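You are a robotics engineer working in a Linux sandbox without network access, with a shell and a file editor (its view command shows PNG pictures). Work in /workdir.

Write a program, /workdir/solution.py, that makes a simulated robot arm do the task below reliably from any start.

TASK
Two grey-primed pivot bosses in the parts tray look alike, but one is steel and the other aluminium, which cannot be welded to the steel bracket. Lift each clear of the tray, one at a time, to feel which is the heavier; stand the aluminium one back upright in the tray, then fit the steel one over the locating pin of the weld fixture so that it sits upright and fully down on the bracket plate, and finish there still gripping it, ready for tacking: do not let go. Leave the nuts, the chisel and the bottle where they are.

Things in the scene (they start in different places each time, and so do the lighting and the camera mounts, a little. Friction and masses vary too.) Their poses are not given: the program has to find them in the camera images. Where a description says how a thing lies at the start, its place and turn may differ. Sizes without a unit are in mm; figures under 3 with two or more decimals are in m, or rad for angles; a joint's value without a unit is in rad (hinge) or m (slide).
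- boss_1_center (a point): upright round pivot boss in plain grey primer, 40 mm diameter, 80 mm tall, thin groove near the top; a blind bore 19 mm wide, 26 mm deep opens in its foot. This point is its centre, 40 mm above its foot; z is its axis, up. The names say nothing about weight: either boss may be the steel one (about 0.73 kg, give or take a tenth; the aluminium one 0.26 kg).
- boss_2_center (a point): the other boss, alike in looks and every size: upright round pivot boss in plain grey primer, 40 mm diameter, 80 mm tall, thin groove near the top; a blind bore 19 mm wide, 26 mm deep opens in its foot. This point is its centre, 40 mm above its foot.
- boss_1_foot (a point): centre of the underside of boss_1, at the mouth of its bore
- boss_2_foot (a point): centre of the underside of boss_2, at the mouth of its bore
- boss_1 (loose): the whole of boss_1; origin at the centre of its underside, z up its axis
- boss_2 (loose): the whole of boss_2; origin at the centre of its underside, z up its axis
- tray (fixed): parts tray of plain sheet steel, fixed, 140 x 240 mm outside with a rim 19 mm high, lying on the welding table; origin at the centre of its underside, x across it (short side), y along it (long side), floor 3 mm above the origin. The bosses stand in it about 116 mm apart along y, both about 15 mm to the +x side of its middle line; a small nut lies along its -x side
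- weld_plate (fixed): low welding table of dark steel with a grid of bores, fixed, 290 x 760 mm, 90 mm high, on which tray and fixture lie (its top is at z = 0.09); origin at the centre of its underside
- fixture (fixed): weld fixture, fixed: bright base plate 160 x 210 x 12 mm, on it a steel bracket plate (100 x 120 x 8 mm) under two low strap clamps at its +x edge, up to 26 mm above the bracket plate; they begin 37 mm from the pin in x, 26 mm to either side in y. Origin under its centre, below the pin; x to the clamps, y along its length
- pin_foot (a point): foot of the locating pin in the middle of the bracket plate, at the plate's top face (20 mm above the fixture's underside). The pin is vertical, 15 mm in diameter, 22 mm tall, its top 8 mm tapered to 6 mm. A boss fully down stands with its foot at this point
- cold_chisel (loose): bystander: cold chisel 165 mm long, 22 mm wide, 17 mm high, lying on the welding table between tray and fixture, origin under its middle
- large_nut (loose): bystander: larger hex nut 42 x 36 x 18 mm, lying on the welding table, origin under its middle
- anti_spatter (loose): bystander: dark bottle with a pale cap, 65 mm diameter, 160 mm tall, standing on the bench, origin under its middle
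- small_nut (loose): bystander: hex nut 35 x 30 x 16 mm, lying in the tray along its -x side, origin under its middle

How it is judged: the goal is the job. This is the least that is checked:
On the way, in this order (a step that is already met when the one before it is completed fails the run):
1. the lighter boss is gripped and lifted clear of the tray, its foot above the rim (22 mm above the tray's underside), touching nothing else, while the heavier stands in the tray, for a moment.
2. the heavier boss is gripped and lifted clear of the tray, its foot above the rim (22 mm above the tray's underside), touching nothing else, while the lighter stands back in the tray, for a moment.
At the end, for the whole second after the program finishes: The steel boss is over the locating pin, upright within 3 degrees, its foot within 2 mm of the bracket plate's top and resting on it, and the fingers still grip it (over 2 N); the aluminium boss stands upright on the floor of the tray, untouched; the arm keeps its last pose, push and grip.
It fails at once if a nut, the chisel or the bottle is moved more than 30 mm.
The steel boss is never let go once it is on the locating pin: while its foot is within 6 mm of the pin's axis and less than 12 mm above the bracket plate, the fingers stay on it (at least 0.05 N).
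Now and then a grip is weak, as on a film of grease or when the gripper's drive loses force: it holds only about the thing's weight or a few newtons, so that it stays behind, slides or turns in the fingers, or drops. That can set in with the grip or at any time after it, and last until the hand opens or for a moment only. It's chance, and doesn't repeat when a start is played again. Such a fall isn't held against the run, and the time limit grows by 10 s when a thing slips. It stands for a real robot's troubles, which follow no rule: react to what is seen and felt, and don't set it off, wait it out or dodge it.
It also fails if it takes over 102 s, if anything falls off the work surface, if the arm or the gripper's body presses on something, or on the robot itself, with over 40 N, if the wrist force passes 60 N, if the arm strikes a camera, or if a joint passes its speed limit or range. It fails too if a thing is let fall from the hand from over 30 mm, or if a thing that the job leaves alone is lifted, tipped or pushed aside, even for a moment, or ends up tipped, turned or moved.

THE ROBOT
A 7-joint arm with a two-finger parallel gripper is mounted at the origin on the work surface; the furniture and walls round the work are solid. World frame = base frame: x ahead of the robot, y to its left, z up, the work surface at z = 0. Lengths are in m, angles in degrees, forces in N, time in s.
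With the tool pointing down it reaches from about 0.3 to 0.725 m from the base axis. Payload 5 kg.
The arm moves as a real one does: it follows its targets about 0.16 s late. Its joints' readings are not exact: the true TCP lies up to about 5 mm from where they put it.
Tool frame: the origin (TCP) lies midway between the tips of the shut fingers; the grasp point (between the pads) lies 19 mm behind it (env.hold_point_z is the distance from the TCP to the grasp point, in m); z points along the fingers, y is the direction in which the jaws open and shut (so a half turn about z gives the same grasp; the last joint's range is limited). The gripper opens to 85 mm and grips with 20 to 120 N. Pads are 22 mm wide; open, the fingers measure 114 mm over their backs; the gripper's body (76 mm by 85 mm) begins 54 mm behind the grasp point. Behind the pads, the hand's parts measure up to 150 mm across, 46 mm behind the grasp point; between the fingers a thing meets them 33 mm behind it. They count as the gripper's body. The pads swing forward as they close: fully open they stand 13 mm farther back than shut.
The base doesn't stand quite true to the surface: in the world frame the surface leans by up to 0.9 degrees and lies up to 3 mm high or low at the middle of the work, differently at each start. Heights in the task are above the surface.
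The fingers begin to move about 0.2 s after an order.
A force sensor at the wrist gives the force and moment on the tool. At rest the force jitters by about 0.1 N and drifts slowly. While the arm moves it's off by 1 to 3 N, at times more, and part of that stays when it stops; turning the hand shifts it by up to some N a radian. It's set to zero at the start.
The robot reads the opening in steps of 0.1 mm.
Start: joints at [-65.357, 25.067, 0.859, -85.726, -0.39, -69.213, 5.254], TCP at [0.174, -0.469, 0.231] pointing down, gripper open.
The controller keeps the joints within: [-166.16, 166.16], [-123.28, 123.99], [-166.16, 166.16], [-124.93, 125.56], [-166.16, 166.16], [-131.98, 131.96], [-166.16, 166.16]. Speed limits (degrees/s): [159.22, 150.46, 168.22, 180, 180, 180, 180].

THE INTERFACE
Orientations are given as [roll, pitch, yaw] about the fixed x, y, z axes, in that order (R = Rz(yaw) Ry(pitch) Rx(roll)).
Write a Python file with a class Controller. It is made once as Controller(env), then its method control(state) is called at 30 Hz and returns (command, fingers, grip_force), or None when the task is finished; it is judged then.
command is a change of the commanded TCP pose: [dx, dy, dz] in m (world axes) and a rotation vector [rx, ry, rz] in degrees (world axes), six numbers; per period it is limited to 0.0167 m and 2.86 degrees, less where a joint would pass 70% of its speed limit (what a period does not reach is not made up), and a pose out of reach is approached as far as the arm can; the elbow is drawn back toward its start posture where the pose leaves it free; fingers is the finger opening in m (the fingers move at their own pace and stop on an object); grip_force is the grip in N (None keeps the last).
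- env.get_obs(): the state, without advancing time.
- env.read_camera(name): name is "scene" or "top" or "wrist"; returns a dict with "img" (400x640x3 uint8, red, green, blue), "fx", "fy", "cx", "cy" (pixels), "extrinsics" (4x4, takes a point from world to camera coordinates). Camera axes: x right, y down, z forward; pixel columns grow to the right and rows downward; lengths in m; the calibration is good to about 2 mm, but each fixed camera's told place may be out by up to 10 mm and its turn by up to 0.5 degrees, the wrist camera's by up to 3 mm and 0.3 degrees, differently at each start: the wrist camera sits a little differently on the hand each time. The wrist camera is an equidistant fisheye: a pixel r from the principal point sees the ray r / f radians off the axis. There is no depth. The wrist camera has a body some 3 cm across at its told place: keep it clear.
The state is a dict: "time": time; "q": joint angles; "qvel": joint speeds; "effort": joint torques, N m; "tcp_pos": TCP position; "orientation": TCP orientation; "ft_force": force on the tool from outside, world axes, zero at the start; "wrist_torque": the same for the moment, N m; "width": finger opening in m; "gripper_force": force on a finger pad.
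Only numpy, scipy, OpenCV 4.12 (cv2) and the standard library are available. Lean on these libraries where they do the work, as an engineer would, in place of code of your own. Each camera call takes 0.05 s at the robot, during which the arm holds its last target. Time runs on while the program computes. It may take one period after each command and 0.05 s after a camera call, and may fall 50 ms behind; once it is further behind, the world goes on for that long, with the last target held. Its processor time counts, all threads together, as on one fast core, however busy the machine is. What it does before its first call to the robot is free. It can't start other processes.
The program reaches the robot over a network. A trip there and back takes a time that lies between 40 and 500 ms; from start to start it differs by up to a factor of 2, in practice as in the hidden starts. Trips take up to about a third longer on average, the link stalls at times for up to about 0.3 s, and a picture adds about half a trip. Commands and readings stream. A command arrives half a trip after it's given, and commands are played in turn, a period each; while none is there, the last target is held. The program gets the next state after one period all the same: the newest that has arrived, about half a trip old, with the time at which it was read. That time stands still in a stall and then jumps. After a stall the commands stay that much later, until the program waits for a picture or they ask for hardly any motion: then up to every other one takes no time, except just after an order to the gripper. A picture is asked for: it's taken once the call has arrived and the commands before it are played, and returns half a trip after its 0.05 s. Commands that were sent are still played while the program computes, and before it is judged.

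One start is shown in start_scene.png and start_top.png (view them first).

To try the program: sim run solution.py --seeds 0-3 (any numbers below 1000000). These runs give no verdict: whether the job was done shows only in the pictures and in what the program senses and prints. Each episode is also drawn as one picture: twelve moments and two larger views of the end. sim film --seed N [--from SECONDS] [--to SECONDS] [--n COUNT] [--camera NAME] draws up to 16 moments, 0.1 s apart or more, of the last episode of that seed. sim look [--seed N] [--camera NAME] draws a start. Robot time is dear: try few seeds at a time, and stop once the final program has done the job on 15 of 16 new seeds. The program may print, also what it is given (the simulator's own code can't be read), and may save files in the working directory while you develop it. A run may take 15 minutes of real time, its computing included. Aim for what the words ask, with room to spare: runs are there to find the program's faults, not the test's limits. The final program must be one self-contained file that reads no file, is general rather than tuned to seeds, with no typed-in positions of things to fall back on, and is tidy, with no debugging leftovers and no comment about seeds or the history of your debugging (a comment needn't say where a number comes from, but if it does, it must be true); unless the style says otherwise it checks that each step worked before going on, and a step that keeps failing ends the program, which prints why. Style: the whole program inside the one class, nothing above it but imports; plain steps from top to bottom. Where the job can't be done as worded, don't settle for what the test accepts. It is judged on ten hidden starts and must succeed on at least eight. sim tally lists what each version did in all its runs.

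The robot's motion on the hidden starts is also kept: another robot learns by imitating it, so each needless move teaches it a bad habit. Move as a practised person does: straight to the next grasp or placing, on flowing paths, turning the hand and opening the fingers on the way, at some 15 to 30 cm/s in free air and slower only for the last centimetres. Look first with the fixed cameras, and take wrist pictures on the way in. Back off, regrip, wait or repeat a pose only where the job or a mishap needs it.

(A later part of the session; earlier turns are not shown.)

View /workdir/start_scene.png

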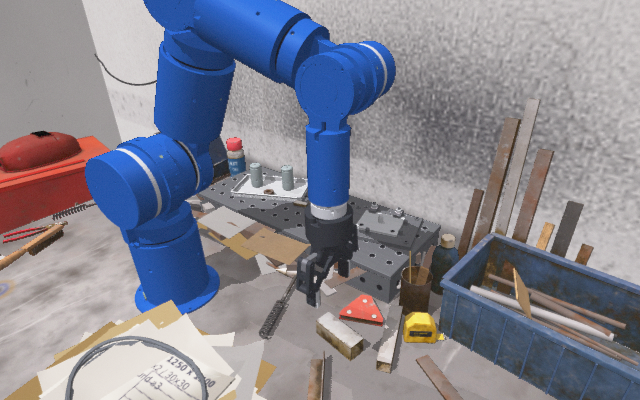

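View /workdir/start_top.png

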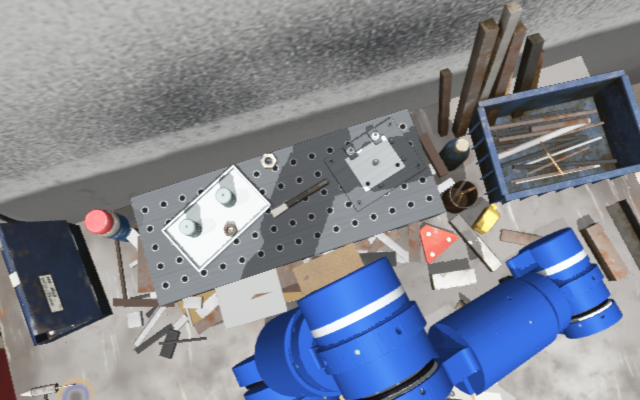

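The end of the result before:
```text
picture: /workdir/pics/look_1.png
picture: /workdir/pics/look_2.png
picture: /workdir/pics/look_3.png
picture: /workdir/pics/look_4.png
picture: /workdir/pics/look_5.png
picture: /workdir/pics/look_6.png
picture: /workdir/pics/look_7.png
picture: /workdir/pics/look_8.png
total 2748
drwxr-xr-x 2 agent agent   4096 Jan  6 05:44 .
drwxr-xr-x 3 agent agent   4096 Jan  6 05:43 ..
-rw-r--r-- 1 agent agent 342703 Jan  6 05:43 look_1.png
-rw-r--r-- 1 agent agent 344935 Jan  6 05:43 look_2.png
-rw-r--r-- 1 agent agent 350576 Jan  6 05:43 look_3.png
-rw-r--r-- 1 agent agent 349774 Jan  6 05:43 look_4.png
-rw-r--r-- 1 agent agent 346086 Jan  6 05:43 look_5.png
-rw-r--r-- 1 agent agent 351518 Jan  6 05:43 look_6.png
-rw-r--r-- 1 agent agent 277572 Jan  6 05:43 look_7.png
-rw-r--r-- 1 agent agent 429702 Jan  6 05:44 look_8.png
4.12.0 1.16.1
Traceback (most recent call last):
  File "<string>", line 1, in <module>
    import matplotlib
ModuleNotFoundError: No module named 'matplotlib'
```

```bash
cd /workdir; python3 -c "
import cv2,numpy as np
I=[cv2.imread(f'pics/look_{i}.png') for i in range(1,9)]
print([i.shape for i in I])
cv2.imwrite('m.png',np.vstack([np.hstack(I[i:i+2]) for i in range(0,8,2)]))"
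```

View /workdir/m.png

```text
[(400, 640, 3), (400, 640, 3), (400, 640, 3), (400, 640, 3), (400, 640, 3), (400, 640, 3), (400, 640, 3), (400, 640, 3)]
```

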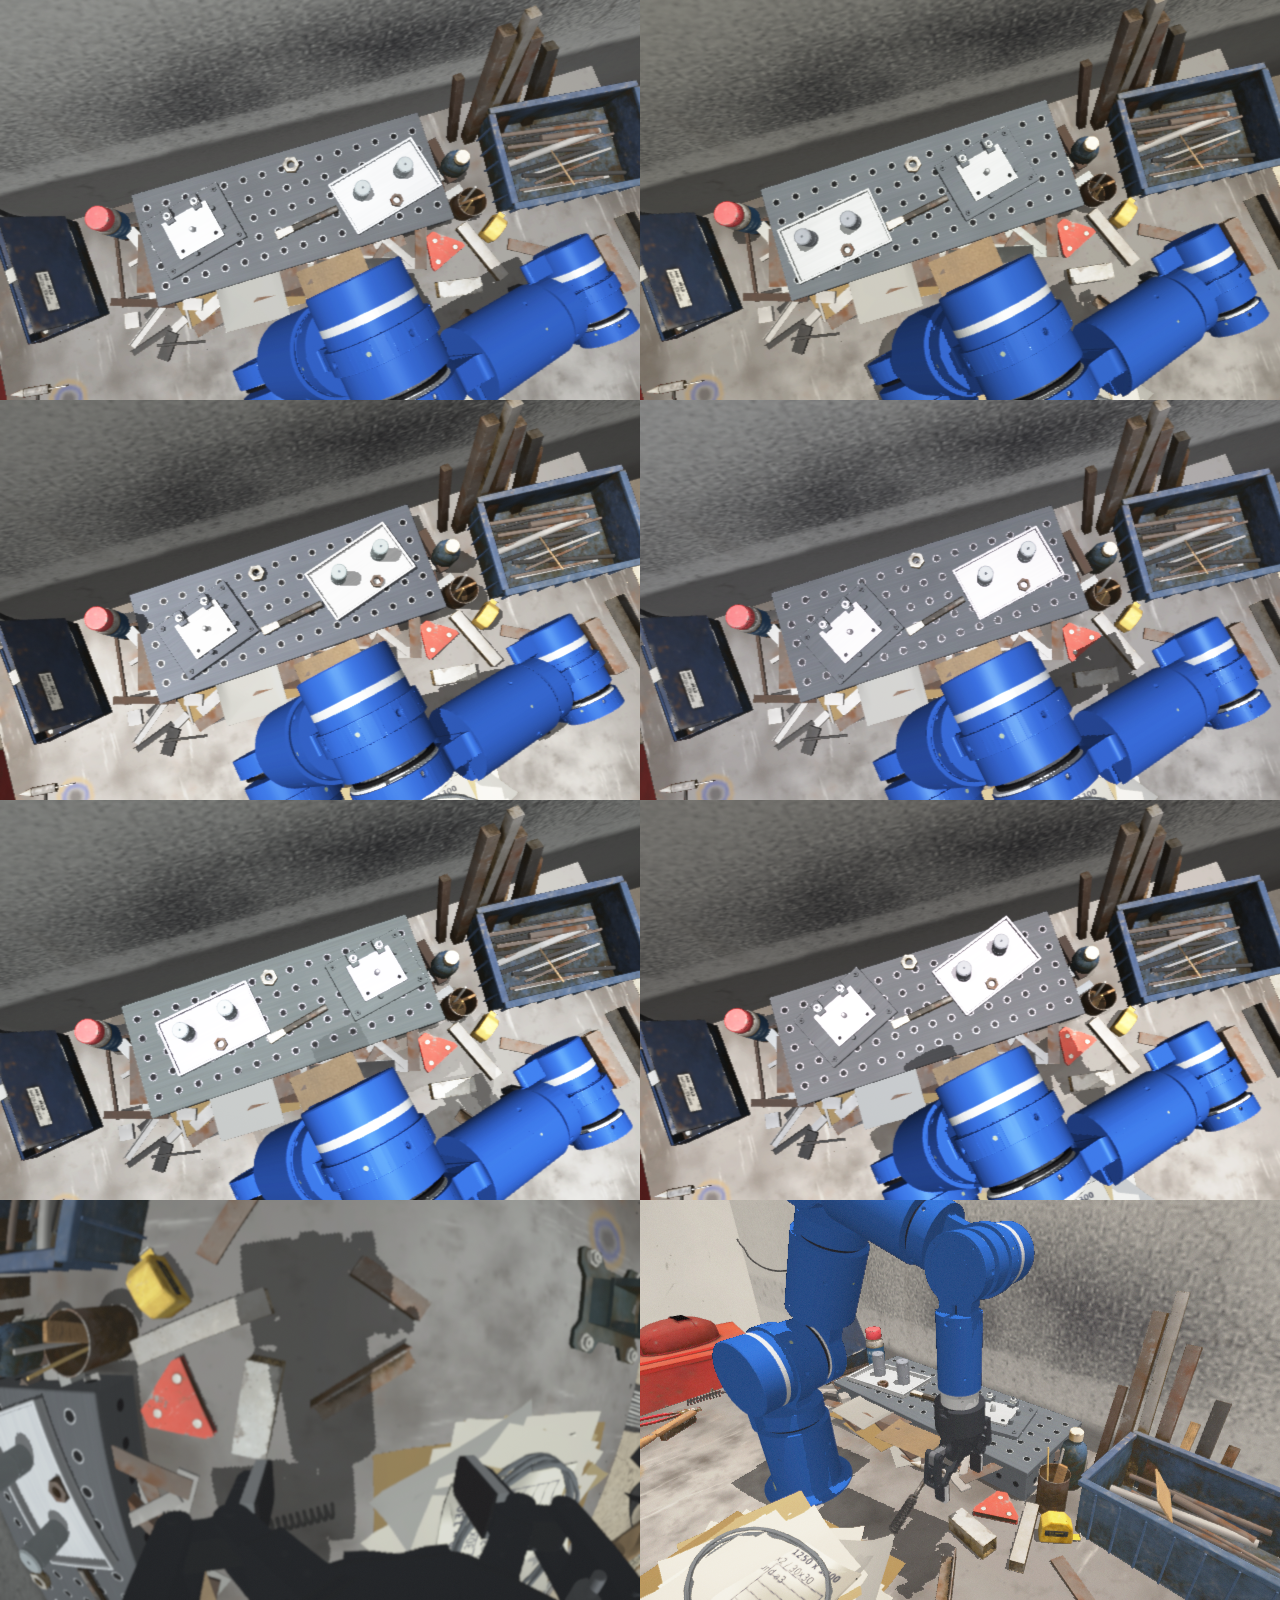

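```bash
cd /workdir; mkdir -p d; cat > probe.py <<'E'
import numpy as np, pickle, time
class Controller:
    def __init__(s, env):
        s.env=env; s.n=0
    def control(s, st):
        print(st, s.env.hold_point_z, [a for a in dir(s.env) if a[0]!='_'])
        o={'st':st}
        for c in ('top','scene','wrist'):
            o[c]=s.env.read_camera(c); print(c,{k:v for k,v in o[c].items() if k!='img'}, s.env.get_obs()['time'])
        pickle.dump(o,open('d/start_%d.pkl'%int(time.time()*1000),'wb'))
        return None
E
sim run probe.py --seeds 0-1; ls d
```

```text
seed 0: ran (2.22 s)
  peaks (forces smoothed over 0.04 s; joint_speed as a share of its limit): {'wrist_N': 0.02, 'joint_speed': 0.0}
  printed:
    {'time': 0.0, 'q': array([-65.35711856,  25.10316494,   0.86443493, -85.76098868,
            -0.38466976, -69.2134494 ,   5.25418809]), 'qvel': array([-0.08715349, -0.03372865, -0.07492303,  0.00454961,  0.02979209,
            0.10924733,  0.00842689]), 'effort': array([-3.15095299e-01, -7.05387891e+01, -3.47685935e+00,  1.89182391e+01,
           -1.13477043e+00, -1.38526082e-02,  2.94929207e-02]), 'tcp_pos': array([ 0.17361418, -0.46848664,  0.23077715]), 'orientation': array([-1.79999560e+02,  7.50027871e-02, -6.96649873e+01]), 'ft_force': array([0., 0., 0.]), 'wrist_torque': array([-0.00197271, -0.00127602, -0.00296727]), 'gripper_force': 0.0, 'width': 0.08539999999999999} 0.0187 ['PlanningError', 'get_obs', 'hold_point_z', 'read_camera']
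    top {'fx': 528.3345864996289, 'fy': 528.3345864996289, 'cx': 317.2167102478921, 'cy': 199.44770949312135, 'extrinsics': array([[-2.43594596e-04, -9.99979712e-01, -6.36524769e-03,
            -3.48555530e-02],
           [-9.85338743e-01,  1.32598828e-03, -1.70604231e-01,
             4.67797427e-01],
           [ 1.70609210e-01,  6.23036689e-03, -9.85319075e-01,
             1.34247582e+00],
           [ 0.00000000e+00,  0.00000000e+00,  0.00000000e+00,
             1.00000000e+00]])} 0.2
    scene {'fx': 397.0374213429352, 'fy': 397.0374213429352, 'cx': 325.3804194080351, 'cy': 203.39699408061136, 'extrinsics': array([[ 0.83097035, -0.55512112, -0.03645304, -0.38935602],
           [-0.29545336, -0.38484928, -0.87441314,  0.19657549],
           [ 0.47137627,  0.73738157, -0.48381074,  1.06200592],
           [ 0.        ,  0.        ,  0.        ,  1.        ]])} 0.5417
    wrist {'fx': 327.3357677335087, 'fy': 327.3357677335087, 'cx': 319.1508880894879, 'cy': 199.8383224414324, 'extrinsics': array([[-9.37737786e-01, -3.47343964e-01,  1.22076110e-04,
             2.06252106e-02],
           [-3.32569728e-01,  8.97952519e-01,  2.88233673e-01,
             4.39600499e-01],
           [-1.00225845e-01,  2.70247007e-01, -9.57560095e-01,
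             5.23239255e-01],
           [ 0.00000000e+00,  0.00000000e+00,  0.00000000e+00,
             1.00000000e+00]])} 0.8333
seed 1: ran (2.13 s)
  peaks (forces smoothed over 0.04 s; joint_speed as a share of its limit): {'wrist_N': 0.03, 'joint_speed': 0.0}
  printed:
    {'time': 0.0, 'q': array([-65.35780481,  25.10337839,   0.8638707 , -85.76103086,
            -0.38484124, -69.21314556,   5.25397168]), 'qvel': array([-0.069715  , -0.00213058,  0.08615785,  0.07341097,  0.0498299 ,
            0.05813546,  0.04145973]), 'effort': array([ 5.23843079e-01, -5.21371559e+01, -3.16346511e+00,  1.89219681e+01,
           -1.06059521e+00, -1.10478042e-02,  2.90269493e-02]), 'tcp_pos': array([ 0.17360328, -0.46849118,  0.2307758 ]), 'orientation': array([-1.79999950e+02,  7.49224889e-02, -6.96659073e+01]), 'ft_force': array([0., 0., 0.]), 'wrist_torque': array([ 0.00292813, -0.00669943,  0.0019821 ]), 'gripper_force': 0.0, 'width': 0.08539999999999999} 0.0187 ['PlanningError', 'get_obs', 'hold_point_z', 'read_camera']
    top {'fx': 528.3345864996289, 'fy': 528.3345864996289, 'cx': 317.2167102478921, 'cy': 199.44770949312135, 'extrinsics': array([[-0.01894497, -0.99981781,  0.0023316 , -0.03879579],
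           [-0.99070835,  0.01845813, -0.1347452 ,  0.43001343],
           [ 0.13467761, -0.00486268, -0.99087754,  1.34858934],
           [ 0.        ,  0.        ,  0.        ,  1.        ]])} 0.1917
    scene {'fx': 397.0374213429352, 'fy': 397.0374213429352, 'cx': 325.3804194080351, 'cy': 203.39699408061136, 'extrinsics': array([[ 0.8335352 , -0.5523095 , -0.01316386, -0.40953337],
           [-0.28310811, -0.40655779, -0.86865446,  0.20117585],
           [ 0.47441424,  0.72778086, -0.49524352,  1.0352647 ],
           [ 0.        ,  0.        ,  0.        ,  1.        ]])} 0.4917
    wrist {'fx': 327.3357677335087, 'fy': 327.3357677335087, 'cx': 319.1508880894879, 'cy': 199.8383224414324, 'extrinsics': array([[-9.37744425e-01, -3.47326039e-01,  1.28320947e-04,
             2.06188092e-02],
           [-3.32550905e-01,  8.97959578e-01,  2.88233397e-01,
             4.39600711e-01],
           [-1.00226191e-01,  2.70246588e-01, -9.57560177e-01,
             5.23238061e-01],
           [ 0.00000000e+00,  0.00000000e+00,  0.00000000e+00,
             1.00000000e+00]])} 0.7417
2 run
start_1799214260844.pkl
start_1799214260951.pkl
```

```bash
cd /workdir; cat > u.py <<'E'
import numpy as np, cv2, pickle, glob
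from scipy.spatial.transform import Rotation as Ro
np.set_printoptions(precision=4,suppress=True,linewidth=150)
def proj(c,P,fish=False):
    E=c['extrinsics'];p=np.asarray(P)@E[:3,:3].T+E[:3,3]
    if fish:
        r=np.hypot(p[...,0],p[...,1]);k=np.arctan2(r,p[...,2])/np.maximum(r,1e-9)
    else:k=1/p[...,2]
    return np.stack([c['cx']+c['fx']*k*p[...,0],c['cy']+c['fy']*k*p[...,1]],-1)
def ortho(c,z,x0,x1,y0,y1,res,fish=False):
    X,Y=np.meshgrid(np.arange(x1,x0,-res),np.arange(y1,y0,-res),indexing='ij')
    uv=proj(c,np.stack([X,Y,X*0+z],-1),fish).astype(np.float32)
    return cv2.remap(c['img'],uv[...,0],uv[...,1],cv2.INTER_CUBIC)
E
python3 -c "
from u import *
I=[]
for f in sorted(glob.glob('d/start*')):
    o=pickle.load(open(f,'rb'))
    for c in ('top','scene','wrist'): print(c,np.linalg.inv(o[c]['extrinsics'])[:3,3])
    T=np.eye(4);T[:3,:3]=Ro.from_euler('xyz',o['st']['orientation'],degrees=True).as_matrix();T[:3,3]=o['st']['tcp_pos']
    print(np.linalg.inv(o['wrist']['extrinsics']@T))
    I.append(ortho(o['top'],.1,.2,.8,-.5,.5,.0008))
cv2.imwrite('m.png',np.vstack(I)[...,::-1])"
```

View /workdir/m.png

```text
top [ 0.2437 -0.0402  1.3943]
scene [-0.0928 -0.8978  0.6821]
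wrist [ 0.218  -0.529   0.3743]
[[-0.0002 -0.9579 -0.287   0.072 ]
 [ 1.     -0.0002  0.0001 -0.0206]
 [-0.0001 -0.287   0.9579 -0.1436]
 [ 0.      0.      0.      1.    ]]
top [ 0.2319 -0.0438  1.4024]
scene [-0.119  -0.9236  0.6715]
wrist [ 0.218  -0.529   0.3743]
[[-0.0002 -0.9579 -0.287   0.072 ]
 [ 1.     -0.0002  0.0001 -0.0206]
 [-0.0001 -0.287   0.9579 -0.1436]
 [ 0.      0.      0.      1.    ]]
```

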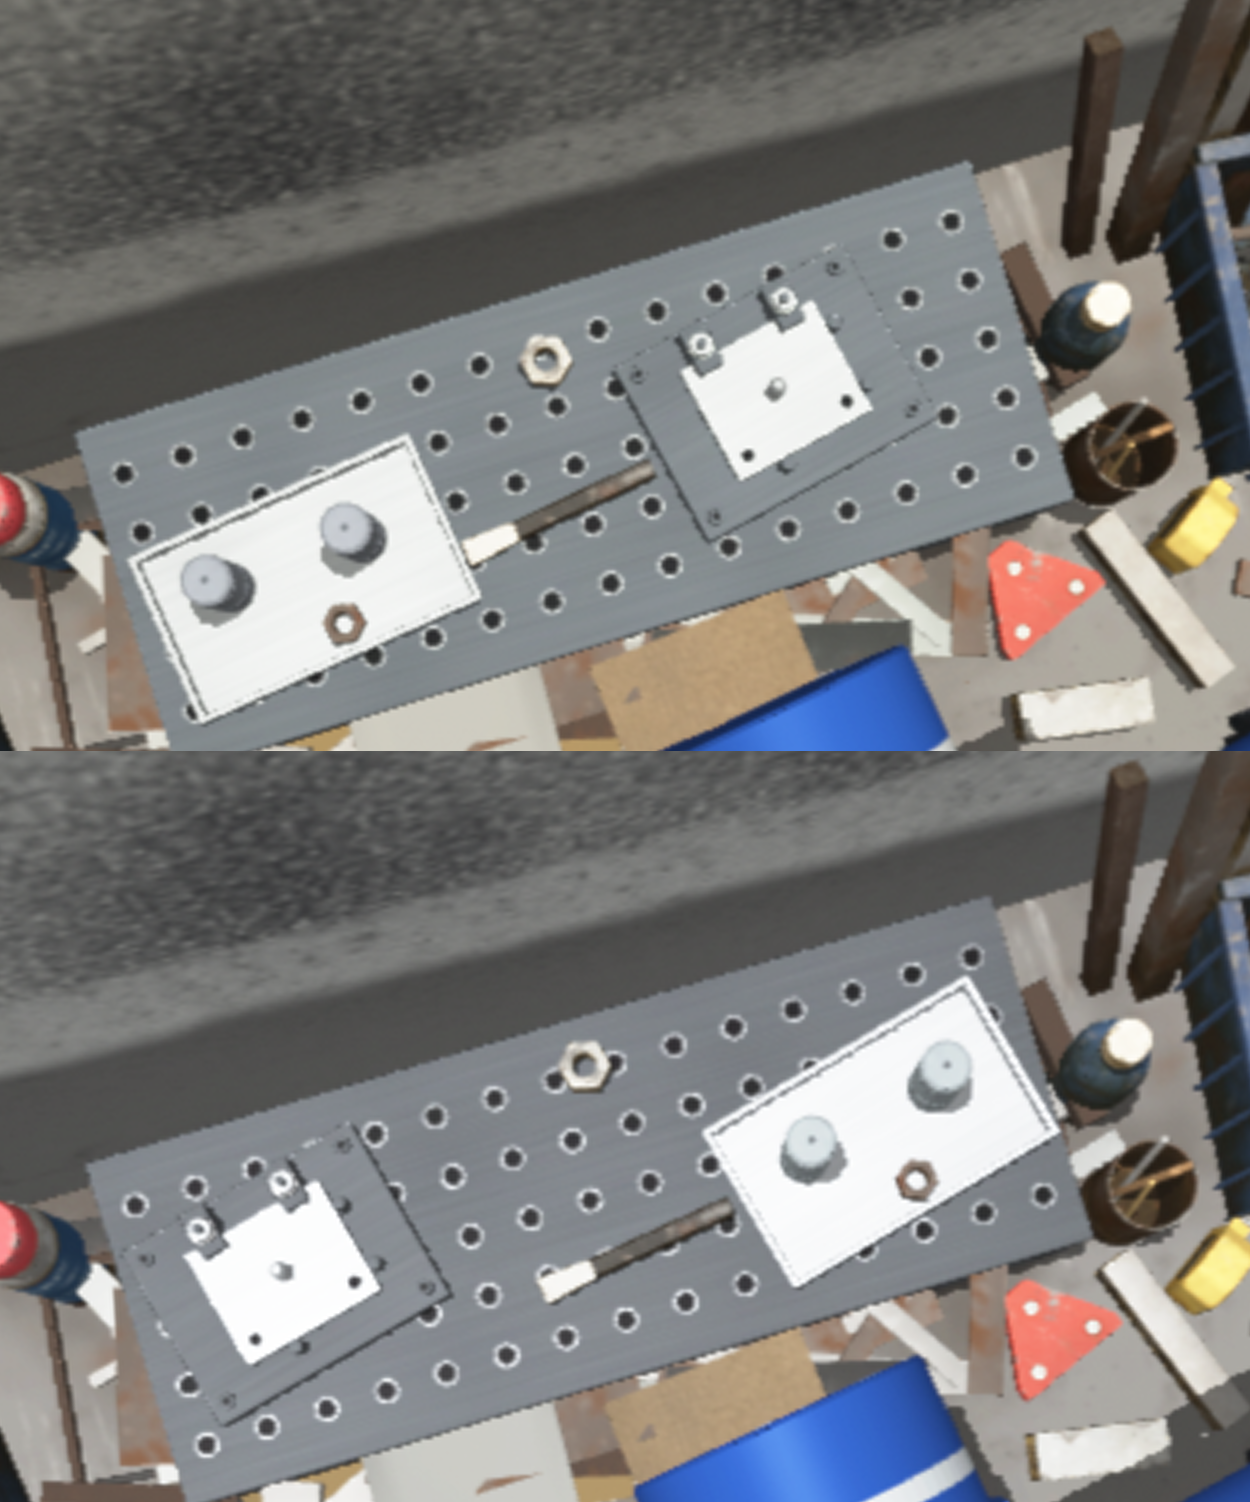

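```bash
cd /workdir; python3 -c "
from u import *
for f in sorted(glob.glob('d/start*')):
    o=pickle.load(open(f,'rb'));print(o['top']['extrinsics'][0])
    E=np.linalg.inv(o['top']['extrinsics']);c=E[:3,3]
    for (u,v,z) in ([(205,580,.173),(345,527,.173),(776,388,.12)] if abs(o['top']['extrinsics'][0,0])>.01 else [(812,1140-750,.173),(947,1066-750,.173),(281,1271-750,.12)]):
        p=np.array([.8-v*.0008,.5-u*.0008,.1]);print(c+(p-c)*(z-c[2])/(.1-c[2]))
"
```

```text
[-0.0189 -0.9998  0.0023 -0.0388]
[0.3308 0.3148 0.173 ]
[0.3708 0.2091 0.173 ]
[ 0.4858 -0.1196  0.12  ]
[-0.0002 -1.     -0.0064 -0.0349]
[ 0.4736 -0.1437  0.173 ]
[ 0.5295 -0.2456  0.173 ]
[0.3809 0.2703 0.12  ]
```

```bash
cd /workdir; cat > explore.py <<'E'
import numpy as np, pickle
from scipy.spatial.transform import Rotation as Ro
class Controller:
    def __init__(s, env):
        s.env=env; s.g=s.run(); s.log=[]; s.pics=[]; s.w=.07; s.f=40
    def control(s, st):
        s.st=st
        if not s.log: s.p=st['tcp_pos'].copy(); s.R=Ro.from_euler('xyz',st['orientation'],degrees=True)
        s.log.append(dict(st,cmd=s.p.copy()))
        c=next(s.g,None)
        if c is None:
            pickle.dump((s.log,s.pics),open('d/ex0.pkl','wb')); return None
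        return c,s.w,s.f
    def move(s,p,yaw,T):
        p0,R0=s.p.copy(),s.R; rv=(Ro.from_euler('xyz',[180,0,yaw],degrees=True)*R0.inv()).as_rotvec(degrees=True)
        n=int(T*30);last=0
        for i in range(1,n+1):
            u=i/n;u=u*u*(3-2*u);d=u-last;last=u
            s.p=p0+u*(np.array(p)-p0);s.R=Ro.from_rotvec(rv*u,degrees=True)*R0
            yield np.r_[d*(np.array(p)-p0),d*rv]
    def wait(s,T):
        for i in range(int(T*30)): yield np.zeros(6)
    def pic(s,n):
        c=s.env.read_camera('wrist');c['name']=n;c['st']=s.env.get_obs();s.pics.append(c)
    def run(s):
        b=np.array([.4736,-.1437,0]);z=np.array([0,0,1.]);pin=np.array([.381,.27,0])
        yield from s.move([.42,-.22,.27],-20,2);s.pic('far')
        yield from s.move(b+z*.215,-20,1);s.pic('hover')
        yield from s.wait(.5);s.pic('hover2')
        yield from s.move(b+z*.135,-20,1);yield from s.wait(.3);s.pic('around')
        s.w=0.02;yield from s.wait(1.2);s.pic('held')
        yield from s.move(b+z*.17,-20,.8);yield from s.wait(1);s.pic('lift')
        yield from s.move(b+z*.14,-20,.8)
        for i in range(60):
            if s.st['ft_force'][2]>8:break
            yield from s.move(s.p-z*.0002,-20,.034)
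        yield from s.wait(1)
        yield from s.move(b+z*.21,-20,1)
        yield from s.move(pin+z*.21+[0,-.05,0],35,2.5);s.pic('pin_side')
        yield from s.move(pin+z*.21+[-.025,-.018,0],35,.7);yield from s.wait(.4);s.pic('pin_in')
        yield from s.move(pin+z*.19,35,.7);yield from s.wait(.4);s.pic('pin_over')
        for i in range(200):
            if s.st['ft_force'][2]>4:break
            yield from s.move(s.p-z*.0003,35,.034)
        yield from s.wait(1);s.pic('end')
E
sim run explore.py --seeds 0; python3 -c "
from u import *
log,P=pickle.load(open('d/ex0.pkl','rb'))
I=[p['img'] for p in P];print([p['name'] for p in P])
cv2.imwrite('m.png',np.vstack([np.hstack(I[i:i+2]) for i in range(0,10,2)])[...,::-1])
for l in log[::4]:print('%.2f'%l['time'],l['cmd']*1e3,(l['tcp_pos']-l['cmd'])*1e3,l['ft_force'].round(1),l['wrist_torque'].round(2),'%.4f %.1f'%(l['width'],l['gripper_force']))
" | sed 's/\(\.[0-9]\)[0-9][0-9][0-9]\([] ]\)/\1\2/g'
```

View /workdir/m.png

```text
seed 0: ran (24.89 s)
  peaks (forces smoothed over 0.04 s; joint_speed as a share of its limit): {'wrist_N': 49.92, 'joint_speed': 0.16}
seed 0 drawn, picture: /workdir/pics/film_3_0.png
1 run
['far', 'hover', 'hover2', 'around', 'held', 'lift', 'pin_side', 'pin_in', 'pin_over', 'end']
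0.00 [ 173.6 -468.4  230.7] [0. 0. 0.] [0. 0. 0.] [-0. -0. -0.] 0.0 0.0
0.05 [ 176.7 -465.3  231.2] [-3.1 -3.1 -0.4] [-0. -0. -0.] [ 0.01 -0.   -0.  ] 0.0 0.0
0.18 [ 185.5 -456.412   232.6] [-11.9 -12.0  -1.9] [ 0.1  0.1 -0. ] [ 0. -0.  0.] 0.0 0.0
0.32 [ 199.2 -442.644   234.8] [-25.2 -25.679   -3.8] [-0.4 -0.5  0.1] [-0.03  0.02 -0.01] 0.0 0.0
0.45 [ 216.8 -424.9  237.6] [-38.4 -36.5  -5.6] [-0.3 -0.2  0.4] [-0.02  0.04 -0.01] 0.0 0.0
0.57 [ 237.492  -404.0  240.946 ] [-48.3 -46.3  -6.9] [-1.3  0.4 -0.8] [-0.02  0.02 -0.  ] 0.0 0.0
0.72 [ 260.342  -381.0  244.5] [-53.1 -53.499   -7.7] [-1.2 -0.8 -0. ] [-0.01  0.03  0.  ] 0.0 0.0
0.85 [ 284.5 -356.6  248.4] [-58.0 -58.5  -8.4] [-0.4 -1.1  0.1] [-0.    0.02 -0.  ] 0.0 0.0
0.97 [ 309.1 -331.8  252.3] [-62.843  -63.6  -8.9] [-1.7 -0.5 -0.5] [0.01 0.03 0.  ] 0.0 0.0
1.11 [ 333.2 -307.4  256.1] [-63.9 -66.2  -9.1] [-0.6  0.3 -0.1] [-0.    0.05  0.  ] 0.0 0.0
1.27 [ 356.1 -284.4  259.8] [-56.0 -61.7  -8.0] [-1.  -0.  -0.2] [-0.01  0.03  0.  ] 0.0 0.0
1.38 [ 376.7 -263.5  263.12  ] [-55.0 -60.6  -7.7] [-0.4  1.2  0.2] [0.02 0.04 0.01] 0.0 0.0
1.52 [ 394.3 -245.8  265.9] [-49.8 -53.4     -7.5] [-0.3  0.8 -0.2] [0.   0.03 0.01] 0.0 0.0
1.66 [ 408.0 -232.0  268.0] [-42.6 -41.5  -8.0] [-0.7 -0.   0.4] [0.02 0.04 0.01] 0.0 0.0
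1.79 [ 416.8 -223.1  269.5] [-31.5 -31.0  -4.6] [-1.9  0.3 -0.5] [0.   0.03 0.  ] 0.0 0.0
1.90 [ 420. -220.  270.] [-21.5 -20.9  -0.6] [-0.9 -0.   0.2] [0.02 0.04 0.01] 0.0 0.0
2.38 [ 422.6 -216.2  267.3] [-1.2 -2.2  2.6] [-1.7 -0.5 -0.1] [-0.01  0.06  0.01] 0.0 0.0
2.51 [ 429.4 -206.6  260.3] [ -8.1 -12.2   9.8] [-1.6 -0.3 -0.4] [0.   0.04 0.  ] 0.0 0.0
2.63 [ 438.8 -193.1  250.64  ] [-18.5 -26.493   19.5] [-1.7 -0.6  0.2] [-0.03  0.06  0.01] 0.0 0.0
2.77 [ 449.476  -178.0  239.7] [-24.9 -35.8  27.1] [-1.3 -0.4 -0.7] [-0.03  0.08  0.01] 0.0 0.0
2.92 [ 459.7 -163.4  229.2] [-23.602  -36.9  28.5] [-0.6 -0.5  0. ] [-0.02  0.05  0.01] 0.0 0.0
3.04 [ 468.0 -151.6  220.72  ] [-23.5 -33.6  25.7] [-1.6 -0.4  0.6] [0.01 0.06 0.01] 0.0 0.0
3.17 [ 472.9 -144.6  215.7] [-18.1 -25.9  19.7] [-1.5 -0.4 -0.6] [-0.    0.04  0.01] 0.0 0.0
3.60 [ 473.6 -143.7  215. ] [-1.4 -0.3 -0.2] [-1.6 -0.  -0.4] [0.01 0.05 0.01] 0.0 0.0
3.76 [ 473.6 -143.7  215. ] [-1.2 -0.6 -0.2] [-1.4 -0.3 -0. ] [0.   0.04 0.01] 0.0 0.0
3.88 [ 473.6 -143.7  215. ] [-1.4 -0.9 -0.2] [-1.2 -0.2 -0. ] [-0.    0.04  0.01] 0.0 0.0
3.99 [ 473.6 -143.7  215. ] [-2.0 -2.0  0.2] [-1.6  0.1  0.1] [0.01 0.06 0.01] 0.0 0.0
4.45 [ 473.6  -143.7   212.76] [ 0.0 -0.6  2.5] [-1.3 -0.2 -0.2] [-0.    0.05  0.  ] 0.0 0.0
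4.58 [ 473.6    -143.7     203.9] [ 0.1 -0.4 11.4] [-1.3 -0.3 -0.1] [0.01 0.05 0.01] 0.0 0.0
4.72 [ 473.6    -143.7     190.6] [ 0.1 -0.1 24.4] [-2.  -0.2  0.2] [0.01 0.09 0.01] 0.0 0.0
4.84 [ 473.6 -143.7  175. ] [ 3.4 -1.2 37.2] [-1.3 -0.4  0.6] [-0.01  0.04  0.01] 0.0 0.0
4.98 [ 473.6    -143.7     159.3] [ 2.7 -1.1 40.7] [-0.7 -0.4  0.6] [-0.01  0.06  0.  ] 0.0 0.0
5.12 [ 473.6    -143.7     146.0] [ 0.6 -0.385  36.9] [-2.6 -0.4 -0.5] [0.01 0.05 0.01] 0.0 0.0
5.25 [ 473.6  -143.7   137.24] [ 0.367  -0.3 30.8] [-1.4 -1.4  0.3] [0.   0.05 0.01] 0.0 0.0
5.39 [ 473.6 -143.7  135. ] [-0.03   -0.2 17.4] [-1.7  0.2 -0.5] [-0.    0.05  0.01] 0.0 0.0
5.52 [ 473.6 -143.7  135. ] [-0.3 -0.2  6.8] [-1.8 -0.7  0.3] [-0.    0.05  0.01] 0.0 0.0
5.65 [ 473.6 -143.7  135. ] [-0.4 -0.1  1.1] [-1.7 -0.2 -0.1] [0.   0.05 0.01] 0.0 0.0
6.11 [ 473.6 -143.7  135. ] [-1.3 -0.0  0.0] [-1.3 -0.2  0.1] [0.   0.04 0.01] 0.0 0.0
6.22 [ 473.6 -143.7  135. ] [-1.5  0.0 -0.4] [-1.4 -0.5 -0.2] [-0.    0.04  0.01] 0.0 0.0
6.37 [ 473.6 -143.7  135. ] [-1.3  0.1 -0.3] [-1.5 -0.3 -0.3] [-0.01  0.04  0.01] 0.0 0.0
6.51 [ 473.6 -143.7  135. ] [-0.234  -0.3  0.3] [-0.8  1.3  2.3] [ 0.39 -0.09 -0.  ] 0.0 1.0
6.63 [ 473.6 -143.7  135. ] [ 0.309  -0.4  0.7] [-2.  -1.   3.9] [-0.04  0.14  0.01] 0.0 40.2
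6.75 [ 473.6 -143.7  135. ] [ 0.3 -0.5  0.7] [-2.1  0.   6.7] [0.25 0.18 0.03] 0.0 40.7
6.90 [ 473.6 -143.7  135. ] [ 0.3 -0.5  0.6] [-2.9  0.1  8.1] [0.32 0.32 0.03] 0.0 40.8
7.04 [ 473.6 -143.7  135. ] [ 0.3 -0.5  0.6] [-3.2  0.6  8.5] [0.36 0.39 0.03] 0.0 40.8
7.16 [ 473.6 -143.7  135. ] [ 0.4 -0.5  0.6] [-3.6  0.7  9.1] [0.41 0.49 0.05] 0.0 40.9
7.61 [ 473.6    -143.7     137.5] [ 0.4 -0.5 -1.9] [-4.8  1.1 10.5] [0.51 0.72 0.05] 0.0 41.0
7.74 [ 473.6    -143.7     144.0] [ 0.475  -0.5 -8.405 ] [-5.   0.3 10.9] [0.33 0.75 0.05] 0.0 41.1
7.87 [ 473.6 -143.7  152.5] [  1.1  -0.4 -16.4] [-1.8 -0.  -6.7] [0.04 0.1  0.01] 0.0 40.9
7.97 [ 473.6    -143.7     160.9] [  0.6  -0.2 -23.4] [-1.8 -0.3 -6.9] [0.01 0.04 0.01] 0.0 40.9
8.14 [ 473.6    -143.7     167.4] [ -0.6  -0.0 -21.7] [-2.  -0.5 -7.1] [0.01 0.03 0.01] 0.0 40.9
8.28 [ 473.6 -143.7  170. ] [  0.4  -0.3 -12.6] [-1.1 -0.2 -6.6] [0.01 0.02 0.01] 0.0 40.9
8.38 [ 473.6 -143.7  170. ] [ 0.8 -0.5 -5.2] [-1.5 -0.5 -6. ] [0.01 0.02 0.01] 0.0 41.0
8.53 [ 473.6 -143.7  170. ] [ 0.6 -0.4 -0.318 ] [-1.3 -0.  -6.5] [0.01 0.03 0.02] 0.0 41.0
8.67 [ 473.6 -143.7  170. ] [ 0.2 -0.3  0.4] [-1.4 -0.4 -7. ] [0.02 0.04 0.01] 0.0 41.0
8.78 [ 473.6 -143.7  170. ] [ 0.0 -0.343   0.635 ] [-1.2 -0.1 -6.9] [0.02 0.03 0.  ] 0.0 41.0
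8.94 [ 473.6 -143.7  170. ] [ 0.2 -0.3  1.018 ] [-1.3 -0.3 -6.9] [0.01 0.03 0.01] 0.0 41.0
9.07 [ 473.6 -143.7  170. ] [ 0.3 -0.3  1.2] [-1.4 -0.3 -6.8] [0.01 0.03 0.01] 0.0 41.0
9.22 [ 473.6 -143.7  170. ] [ 0.3 -0.4  1.5] [-1.5 -0.5 -6.8] [0.01 0.03 0.02] 0.0 41.0
9.68 [ 473.6    -143.7     169.4] [ 0.5 -0.4  2.7] [-1.5 -0.4 -6.8] [0.01 0.04 0.01] 0.0 41.0
9.78 [ 473.6    -143.7     165.3] [ 0.4 -0.4  6.299 ] [-1.4 -0.3 -6.8] [0.01 0.03 0.01] 0.0 41.0
9.93 [ 473.6    -143.7     158.7] [ 0.0 -0.2 11.728 ] [-1.6 -0.2 -6.7] [0.01 0.02 0.01] 0.0 41.0
10.07 [ 473.6    -143.7     151.2] [-0.6 -0.1 17.3] [-3.   0.3 -6.5] [0.06 0.26 0.  ] 0.0 41.0
10.21 [ 473.6    -143.7     144.6] [ 1.916  -0.9 18.8] [-1.4 -0.1 -6.5] [-0.01 -0.01  0.01] 0.0 41.0
10.34 [ 473.6    -143.7     140.5] [ 0.2 -0.3 14.7] [-1.6 -0.4 -7.1] [0.03 0.05 0.01] 0.0 41.0
10.45 [ 473.6 -143.7  139.6] [-0.0 -0.231   9.5] [-1.5  0.1 -7.1] [0.02 0.03 0.02] 0.0 41.0
10.60 [ 473.6 -143.7  138.8] [-0.2 -0.3     3.9] [-1.1 -0.4 -6.8] [0.01 0.03 0.01] 0.0 41.0
10.73 [ 473.6 -143.7  138. ] [-0.1 -0.2  2.462 ] [-1.3 -0.4 -6.9] [0.01 0.02 0.01] 0.0 41.0
10.87 [ 473.6 -143.7  137.2] [ 0.2 -0.3  2.8] [-1.4 -0.3 -6.5] [0.02 0.02 0.02] 0.0 41.0
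10.98 [ 473.6 -143.7  136.4] [ 0.2 -0.3  2.9] [-1.2 -0.3 -6.6] [0.01 0.03 0.01] 0.0 41.0
11.13 [ 473.6 -143.7  135.6] [ 0.1 -0.3  2.6] [-1.4 -0.5 -6.7] [0.01 0.03 0.01] 0.0 41.0
11.28 [ 473.6 -143.7  134.8] [ 0.0 -0.3  2.4] [-1.7 -0.2 -6.7] [0.01 0.04 0.01] 0.0 41.0
11.40 [ 473.6 -143.7  134. ] [ 0.0 -0.3  2.5] [-1.5 -0.4 -6.6] [0.01 0.03 0.  ] 0.0 41.0
11.53 [ 473.6 -143.7  133.2] [ 0.0 -0.3  2.6] [-1.5 -0.3 -6.8] [0.02 0.03 0.  ] 0.0 41.0
11.65 [ 473.6 -143.7  132.8] [ 0.1 -0.5  2.8] [-3.5  2.8 14.3] [0.97 0.39 0.03] 0.0 43.3
11.79 [ 473.6 -143.7  132.8] [ 0.3 -0.7  2.7] [-5.4  3.3 28.3] [1.25 0.8  0.03] 0.0 44.8
11.93 [ 473.6 -143.7  132.8] [ 0.3 -0.8  2.6] [-7.5  5.  41.6] [1.66 1.13 0.07] 0.0 46.0
12.07 [ 473.6 -143.7  132.8] [ 0.3 -0.8  2.6] [-7.3  4.7 43.1] [1.62 1.16 0.05] 0.0 46.2
12.20 [ 473.6 -143.7  132.8] [ 0.3 -0.8  2.6] [-6.9  4.9 44.8] [1.66 1.08 0.05] 0.0 46.4
12.32 [ 473.6 -143.7  132.8] [ 0.3 -0.8  2.6] [-6.5  4.9 45.6] [1.67 1.   0.05] 0.0 46.5
12.47 [ 473.6 -143.7  132.8] [ 0.3 -0.8  2.6] [-6.   4.9 47.1] [1.67 0.89 0.05] 0.0 46.7
12.60 [ 473.6 -143.7  132.8] [ 0.3 -0.8  2.5] [-5.3  4.7 48. ] [1.67 0.81 0.04] 0.0 46.8
12.72 [ 473.6    -143.7     136.5] [ 0.3 -0.8 -1.1] [-5.1  4.9 49. ] [1.69 0.73 0.03] 0.0 46.9
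12.87 [ 473.6    -143.7     146.3] [  0.3  -0.8 -10.9] [-4.2  4.5 49.1] [1.65 0.56 0.03] 0.0 47.0
13.01 [ 473.6    -143.7     159.9] [  0.2  -0.843  -24.5] [-2.8  3.9 46.6] [1.53 0.34 0.02] 0.0 46.9
13.12 [ 473.6    -143.7     175.2] [ -1.1  -0.3 -39.2] [-1.3 -0.  -7.7] [ 0.   -0.02  0.  ] 0.0 41.0
13.27 [ 473.6    -143.7     189.9] [ -3.9   0.3 -42.6] [-2.4  0.5 -8. ] [0.01 0.06 0.01] 0.0 41.0
13.38 [ 473.6    -143.7     201.9] [ -0.7  -0.3 -37.1] [-0.8 -0.3 -6.9] [ 0.   -0.02  0.01] 0.0 41.0
13.53 [ 473.6    -143.7     209.0] [  0.1  -0.424  -24.1] [-1.6  0.7 -6.9] [0.03 0.02 0.01] 0.0 41.0
13.67 [ 473.406  -142.9  210.    ] [  0.1  -0.8 -11.9] [-1.4 -0.4 -6.5] [-0.01  0.05  0.01] 0.0 41.0
13.77 [ 471.9 -137.0  210.    ] [ 2.1 -5.832  -5.0] [-1.5  0.4 -5.9] [0.11 0.01 0.01] 0.0 41.0
13.93 [ 469.1 -126.0  210.    ] [  5.0 -17.2  -0.0] [-1.3 -0.6 -6.3] [-0.02  0.01  0.  ] 0.0 41.0
14.06 [ 465.1 -110.4  210.    ] [  9.1 -32.7   1.4] [-0.7 -0.7 -6.3] [-0.09 -0.07  0.01] 0.0 41.1
14.21 [460.1 -90.9 210.    ] [  8.6 -42.5   1.1] [-0.8 -1.  -6.5] [-0.07  0.01  0.01] 0.0 41.1
14.34 [454.3 -68.1 210.    ] [ 10.7 -48.9   0.6] [-1.3 -0.6 -6.6] [-0.03  0.    0.01] 0.0 41.0
14.47 [447.9 -42.8 210.    ] [ 13.9 -56.3   0.9] [-1.  -0.6 -6.1] [-0.02  0.01  0.01] 0.0 41.0
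14.58 [441.0 -15.6 210.    ] [ 16.3 -64.8   0.882 ] [-1.  -0.7 -7.4] [-0.03  0.02  0.01] 0.0 41.0
14.73 [433.7  12.7 210.    ] [ 16.5 -66.2   0.8] [-1.9 -1.2 -6.5] [-0.02  0.03  0.01] 0.0 41.0
14.87 [426.3  41.7 210.    ] [ 17.279  -68.9   0.9] [-2.2 -1.4 -7.9] [-0.02  0.04  0.01] 0.0 41.0
14.98 [419.006   70.7 210.    ] [ 18.4 -73.6   1.0] [-2.4 -0.7 -7.3] [-0.01  0.04  0.01] 0.0 41.0
15.14 [411.8  98.9 210.    ] [ 16.8 -67.6   1.1] [-2.9 -0.5 -6.7] [-0.    0.05  0.01] 0.0 41.0
15.26 [405.0 125.7 210.    ] [ 17.2 -69.1   1.2] [-2.1 -1.1 -7.1] [0.01 0.06 0.02] 0.0 41.0
15.40 [398.714  150.4 210.    ] [ 15.7 -63.4   1.3] [-1.8 -1.4 -5.9] [0.01 0.06 0.02] 0.0 41.0
15.52 [393.116  172.4 210.    ] [ 15.1 -61.3   1.344 ] [-2.8 -1.2 -6.7] [0.01 0.06 0.02] 0.0 41.0
15.67 [388.3 191.0 210.    ] [ 12.4 -50.8   1.3] [-0.8 -1.3 -7.2] [0.01 0.08 0.02] 0.0 41.0
15.80 [384.6 205.5 210.    ] [  9.2 -42.5   1.2] [-1.7 -0.6 -6.6] [0.03 0.06 0.02] 0.0 41.0
15.91 [382.1 215.3 210.    ] [  6.6 -36.257    1.5] [-2.1 -0.9 -7.8] [-0.02  0.17  0.01] 0.0 41.0
16.06 [381.0 219.8 210.    ] [  6.5 -20.1   3.1] [-0.3 -0.9 -6.4] [ 0.12 -0.06  0.02] 0.0 41.0
16.48 [379.6 221.7 210.    ] [0.8 0.7 0.3] [-2.2 -1.  -6.8] [0.05 0.07 0.03] 0.0 41.0
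16.63 [374.5 228.2 210.    ] [ 6.7 -8.6  0.5] [-1.9 -1.7 -6.8] [-0.01  0.06  0.02] 0.0 41.0
16.76 [367.6 237.142  210.    ] [ 13.6 -17.7   0.8] [-1.8 -1.7 -6.8] [-0.05  0.04  0.02] 0.0 41.0
16.90 [360.9 245.656  210.    ] [ 17.2 -21.94     1.2] [-1.1 -2.  -6.7] [-0.05  0.04  0.03] 0.0 41.0
17.02 [356.6 251.1 210.    ] [ 15.6 -19.3   1.2] [-2.  -1.8 -6.1] [-0.03  0.05  0.02] 0.0 41.0
17.15 [356. 252. 210.] [  9.5 -10.6   1.2] [-2.3 -1.1 -6.2] [0.01 0.08 0.02] 0.0 41.0
17.30 [356. 252. 210.] [ 2.8 -2.3  1.2] [-2.7 -1.2 -6.8] [0.03 0.09 0.02] 0.0 41.0
17.43 [356. 252. 210.] [ 0.0 -0.0  1.3] [-2.2 -1.6 -6.7] [0.02 0.09 0.02] 0.0 41.0
17.88 [356.6 252.4 209.4] [-1.7 -2.3  0.2] [-1.8 -1.4 -6.8] [-0.    0.05  0.02] 0.0 41.0
18.02 [360.9 255.5 206.035 ] [-5.6 -4.7  4.1] [-1.9 -1.6 -6.6] [0.   0.06 0.03] 0.0 41.0
18.17 [367.6 260.3 200.7] [-11.6  -8.6   9.5] [-2.3 -1.8 -6.8] [-0.04  0.11  0.02] 0.0 41.0
18.29 [374.5 265.3 195.1] [-15.1 -11.4  13.6] [-2.  -2.1 -6.2] [-0.06  0.1   0.02] 0.0 41.0
18.38 [379.6 269.0 191.1] [-16.9 -12.6  14.9] [-1.9 -1.6 -5.7] [-0.04  0.08  0.03] 0.0 41.0
18.54 [381. 270. 190.] [-10.7  -7.0   8.04  ] [-2.4 -1.5 -6.3] [-0.01  0.06  0.03] 0.0 41.0
18.69 [381. 270. 190.] [-5.8 -3.1  2.7] [-2.3 -1.6 -7.1] [-0.01  0.07  0.02] 0.0 41.0
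18.81 [381. 270. 190.] [-2.5 -0.9  1.2] [-1.6 -0.9 -6.6] [0.01 0.04 0.01] 0.0 41.0
19.34 [381.  270.  189.7] [ 1.1 -1.1  1.2] [-2.  -1.6 -7. ] [-0.    0.07  0.  ] 0.0 41.0
19.48 [381.  270.  188.5] [ 0.6 -0.7  2.1] [-2.3 -1.6 -7. ] [0.   0.08 0.02] 0.0 41.0
19.61 [381.  270.  187.3] [ 0.304  -0.5  3.257 ] [-1.7 -1.6 -6.9] [-0.03  0.04  0.02] 0.0 41.0
19.73 [381.  270.  186.1] [ 0.2 -0.3  3.6] [-1.9 -1.4 -6.4] [0.02 0.04 0.02] 0.0 41.0
19.86 [381.  270.  184.9] [ 0.3 -0.6  3.4] [-2.  -1.8 -6.7] [-0.02  0.07  0.01] 0.0 41.0
20.02 [381.  270.  183.7] [ 0.257  -0.2  3.2] [-2.  -1.5 -6.8] [-0.01  0.06  0.02] 0.0 41.0
20.12 [381.  270.  182.5] [ 0.3 -0.0  3.6] [-2.  -1.6 -6.5] [-0.01  0.06  0.02] 0.0 41.0
20.27 [381.  270.  181.3] [0.5 0.0 3.7] [-1.9 -1.8 -6.6] [-0.01  0.06  0.02] 0.0 41.0
20.40 [381.  270.  180.1] [0.7 0.1 3.902 ] [-2.1 -1.7 -6.6] [-0.02  0.07  0.02] 0.0 41.0
20.54 [381.  270.  178.9] [0.9 0.3 3.9] [-1.9 -1.7 -6.5] [-0.02  0.07  0.02] 0.0 41.0
20.67 [381.  270.  177.7] [1.1 0.5 4.1] [-1.8 -1.6 -6.8] [-0.02  0.07  0.01] 0.0 41.0
20.80 [381.  270.  176.5] [1.3 0.7 4.3] [-1.9 -1.7 -6.5] [-0.01  0.08  0.02] 0.0 41.0
20.93 [381.  270.  175.3] [0.8 0.3 4.0] [-2.1 -1.8 -6.9] [-0.02  0.07  0.01] 0.0 41.0
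21.07 [381.  270.  174.1] [ 0.3 -0.1  3.5] [-1.9 -1.7 -6.7] [-0.01  0.07  0.02] 0.0 41.0
21.22 [381.  270.  172.9] [ 0.2 -0.1  3.453 ] [-1.6 -1.8 -6.4] [-0.01  0.07  0.02] 0.0 41.0
21.32 [381.  270.  171.7] [ 0.1 -0.2  3.7] [-2.1 -1.3 -6.8] [-0.    0.07  0.03] 0.0 41.0
21.48 [381.  270.  170.5] [ 0.1 -0.3  3.4] [-2.  -1.5 -6.5] [-0.01  0.07  0.02] 0.0 41.0
21.59 [381.  270.  169.3] [ 0.0 -0.3  3.584 ] [-2.6 -1.1 -6. ] [0.1  0.22 0.02] 0.0 41.1
21.73 [381.  270.  168.1] [-0.1  0.0  3.557 ] [-5.1  0.9 -3.1] [0.53 0.83 0.02] 0.0 41.6
21.88 [381.  270.  166.9] [-0.4  0.4  3.4] [-7.8  2.7  0.2] [1.04 1.48 0.01] 0.0 42.2
22.01 [381.  270.  165.7] [-0.7  0.8  3.5] [-9.9  4.7  2.9] [ 1.42  1.97 -0.01] 0.0 42.8
22.14 [381.  270.  165.1] [-1.0  1.1  3.1] [-11.6   6.    5.1] [ 1.75  2.44 -0.02] 0.0 43.3
22.15 [381.  270.  165.1] [-1.0  1.2  3.0] [-12.    6.1   5. ] [ 1.77  2.47 -0.01] 0.0 43.3
22.39 [381.  270.  165.1] [-1.6  1.9  1.0] [-15.5   9.1   9.3] [ 2.48  3.3  -0.03] 0.0 44.4
22.53 [381.  270.  165.1] [-1.734   2.0  0.712 ] [-15.5   9.   10. ] [ 2.47  3.35 -0.03] 0.0 44.5
22.68 [381.  270.  165.1] [-1.9  2.1  0.5] [-15.1   9.2   3.2] [ 2.54  3.17 -0.05] 0.0 43.9
22.81 [381.  270.  165.1] [-2.0  2.073   0.2] [-15.   10.5   4.4] [ 2.79  3.13 -0.05] 0.0 44.1
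22.93 [381.  270.  165.1] [-2.2  2.0  0.1] [-14.3  11.2   4.8] [ 2.9   3.03 -0.06] 0.0 44.1
23.07 [381.  270.  165.1] [-2.3  1.9  0.035 ] [-14.2  11.5   5.1] [ 3.05  2.93 -0.05] 0.0 44.2
```

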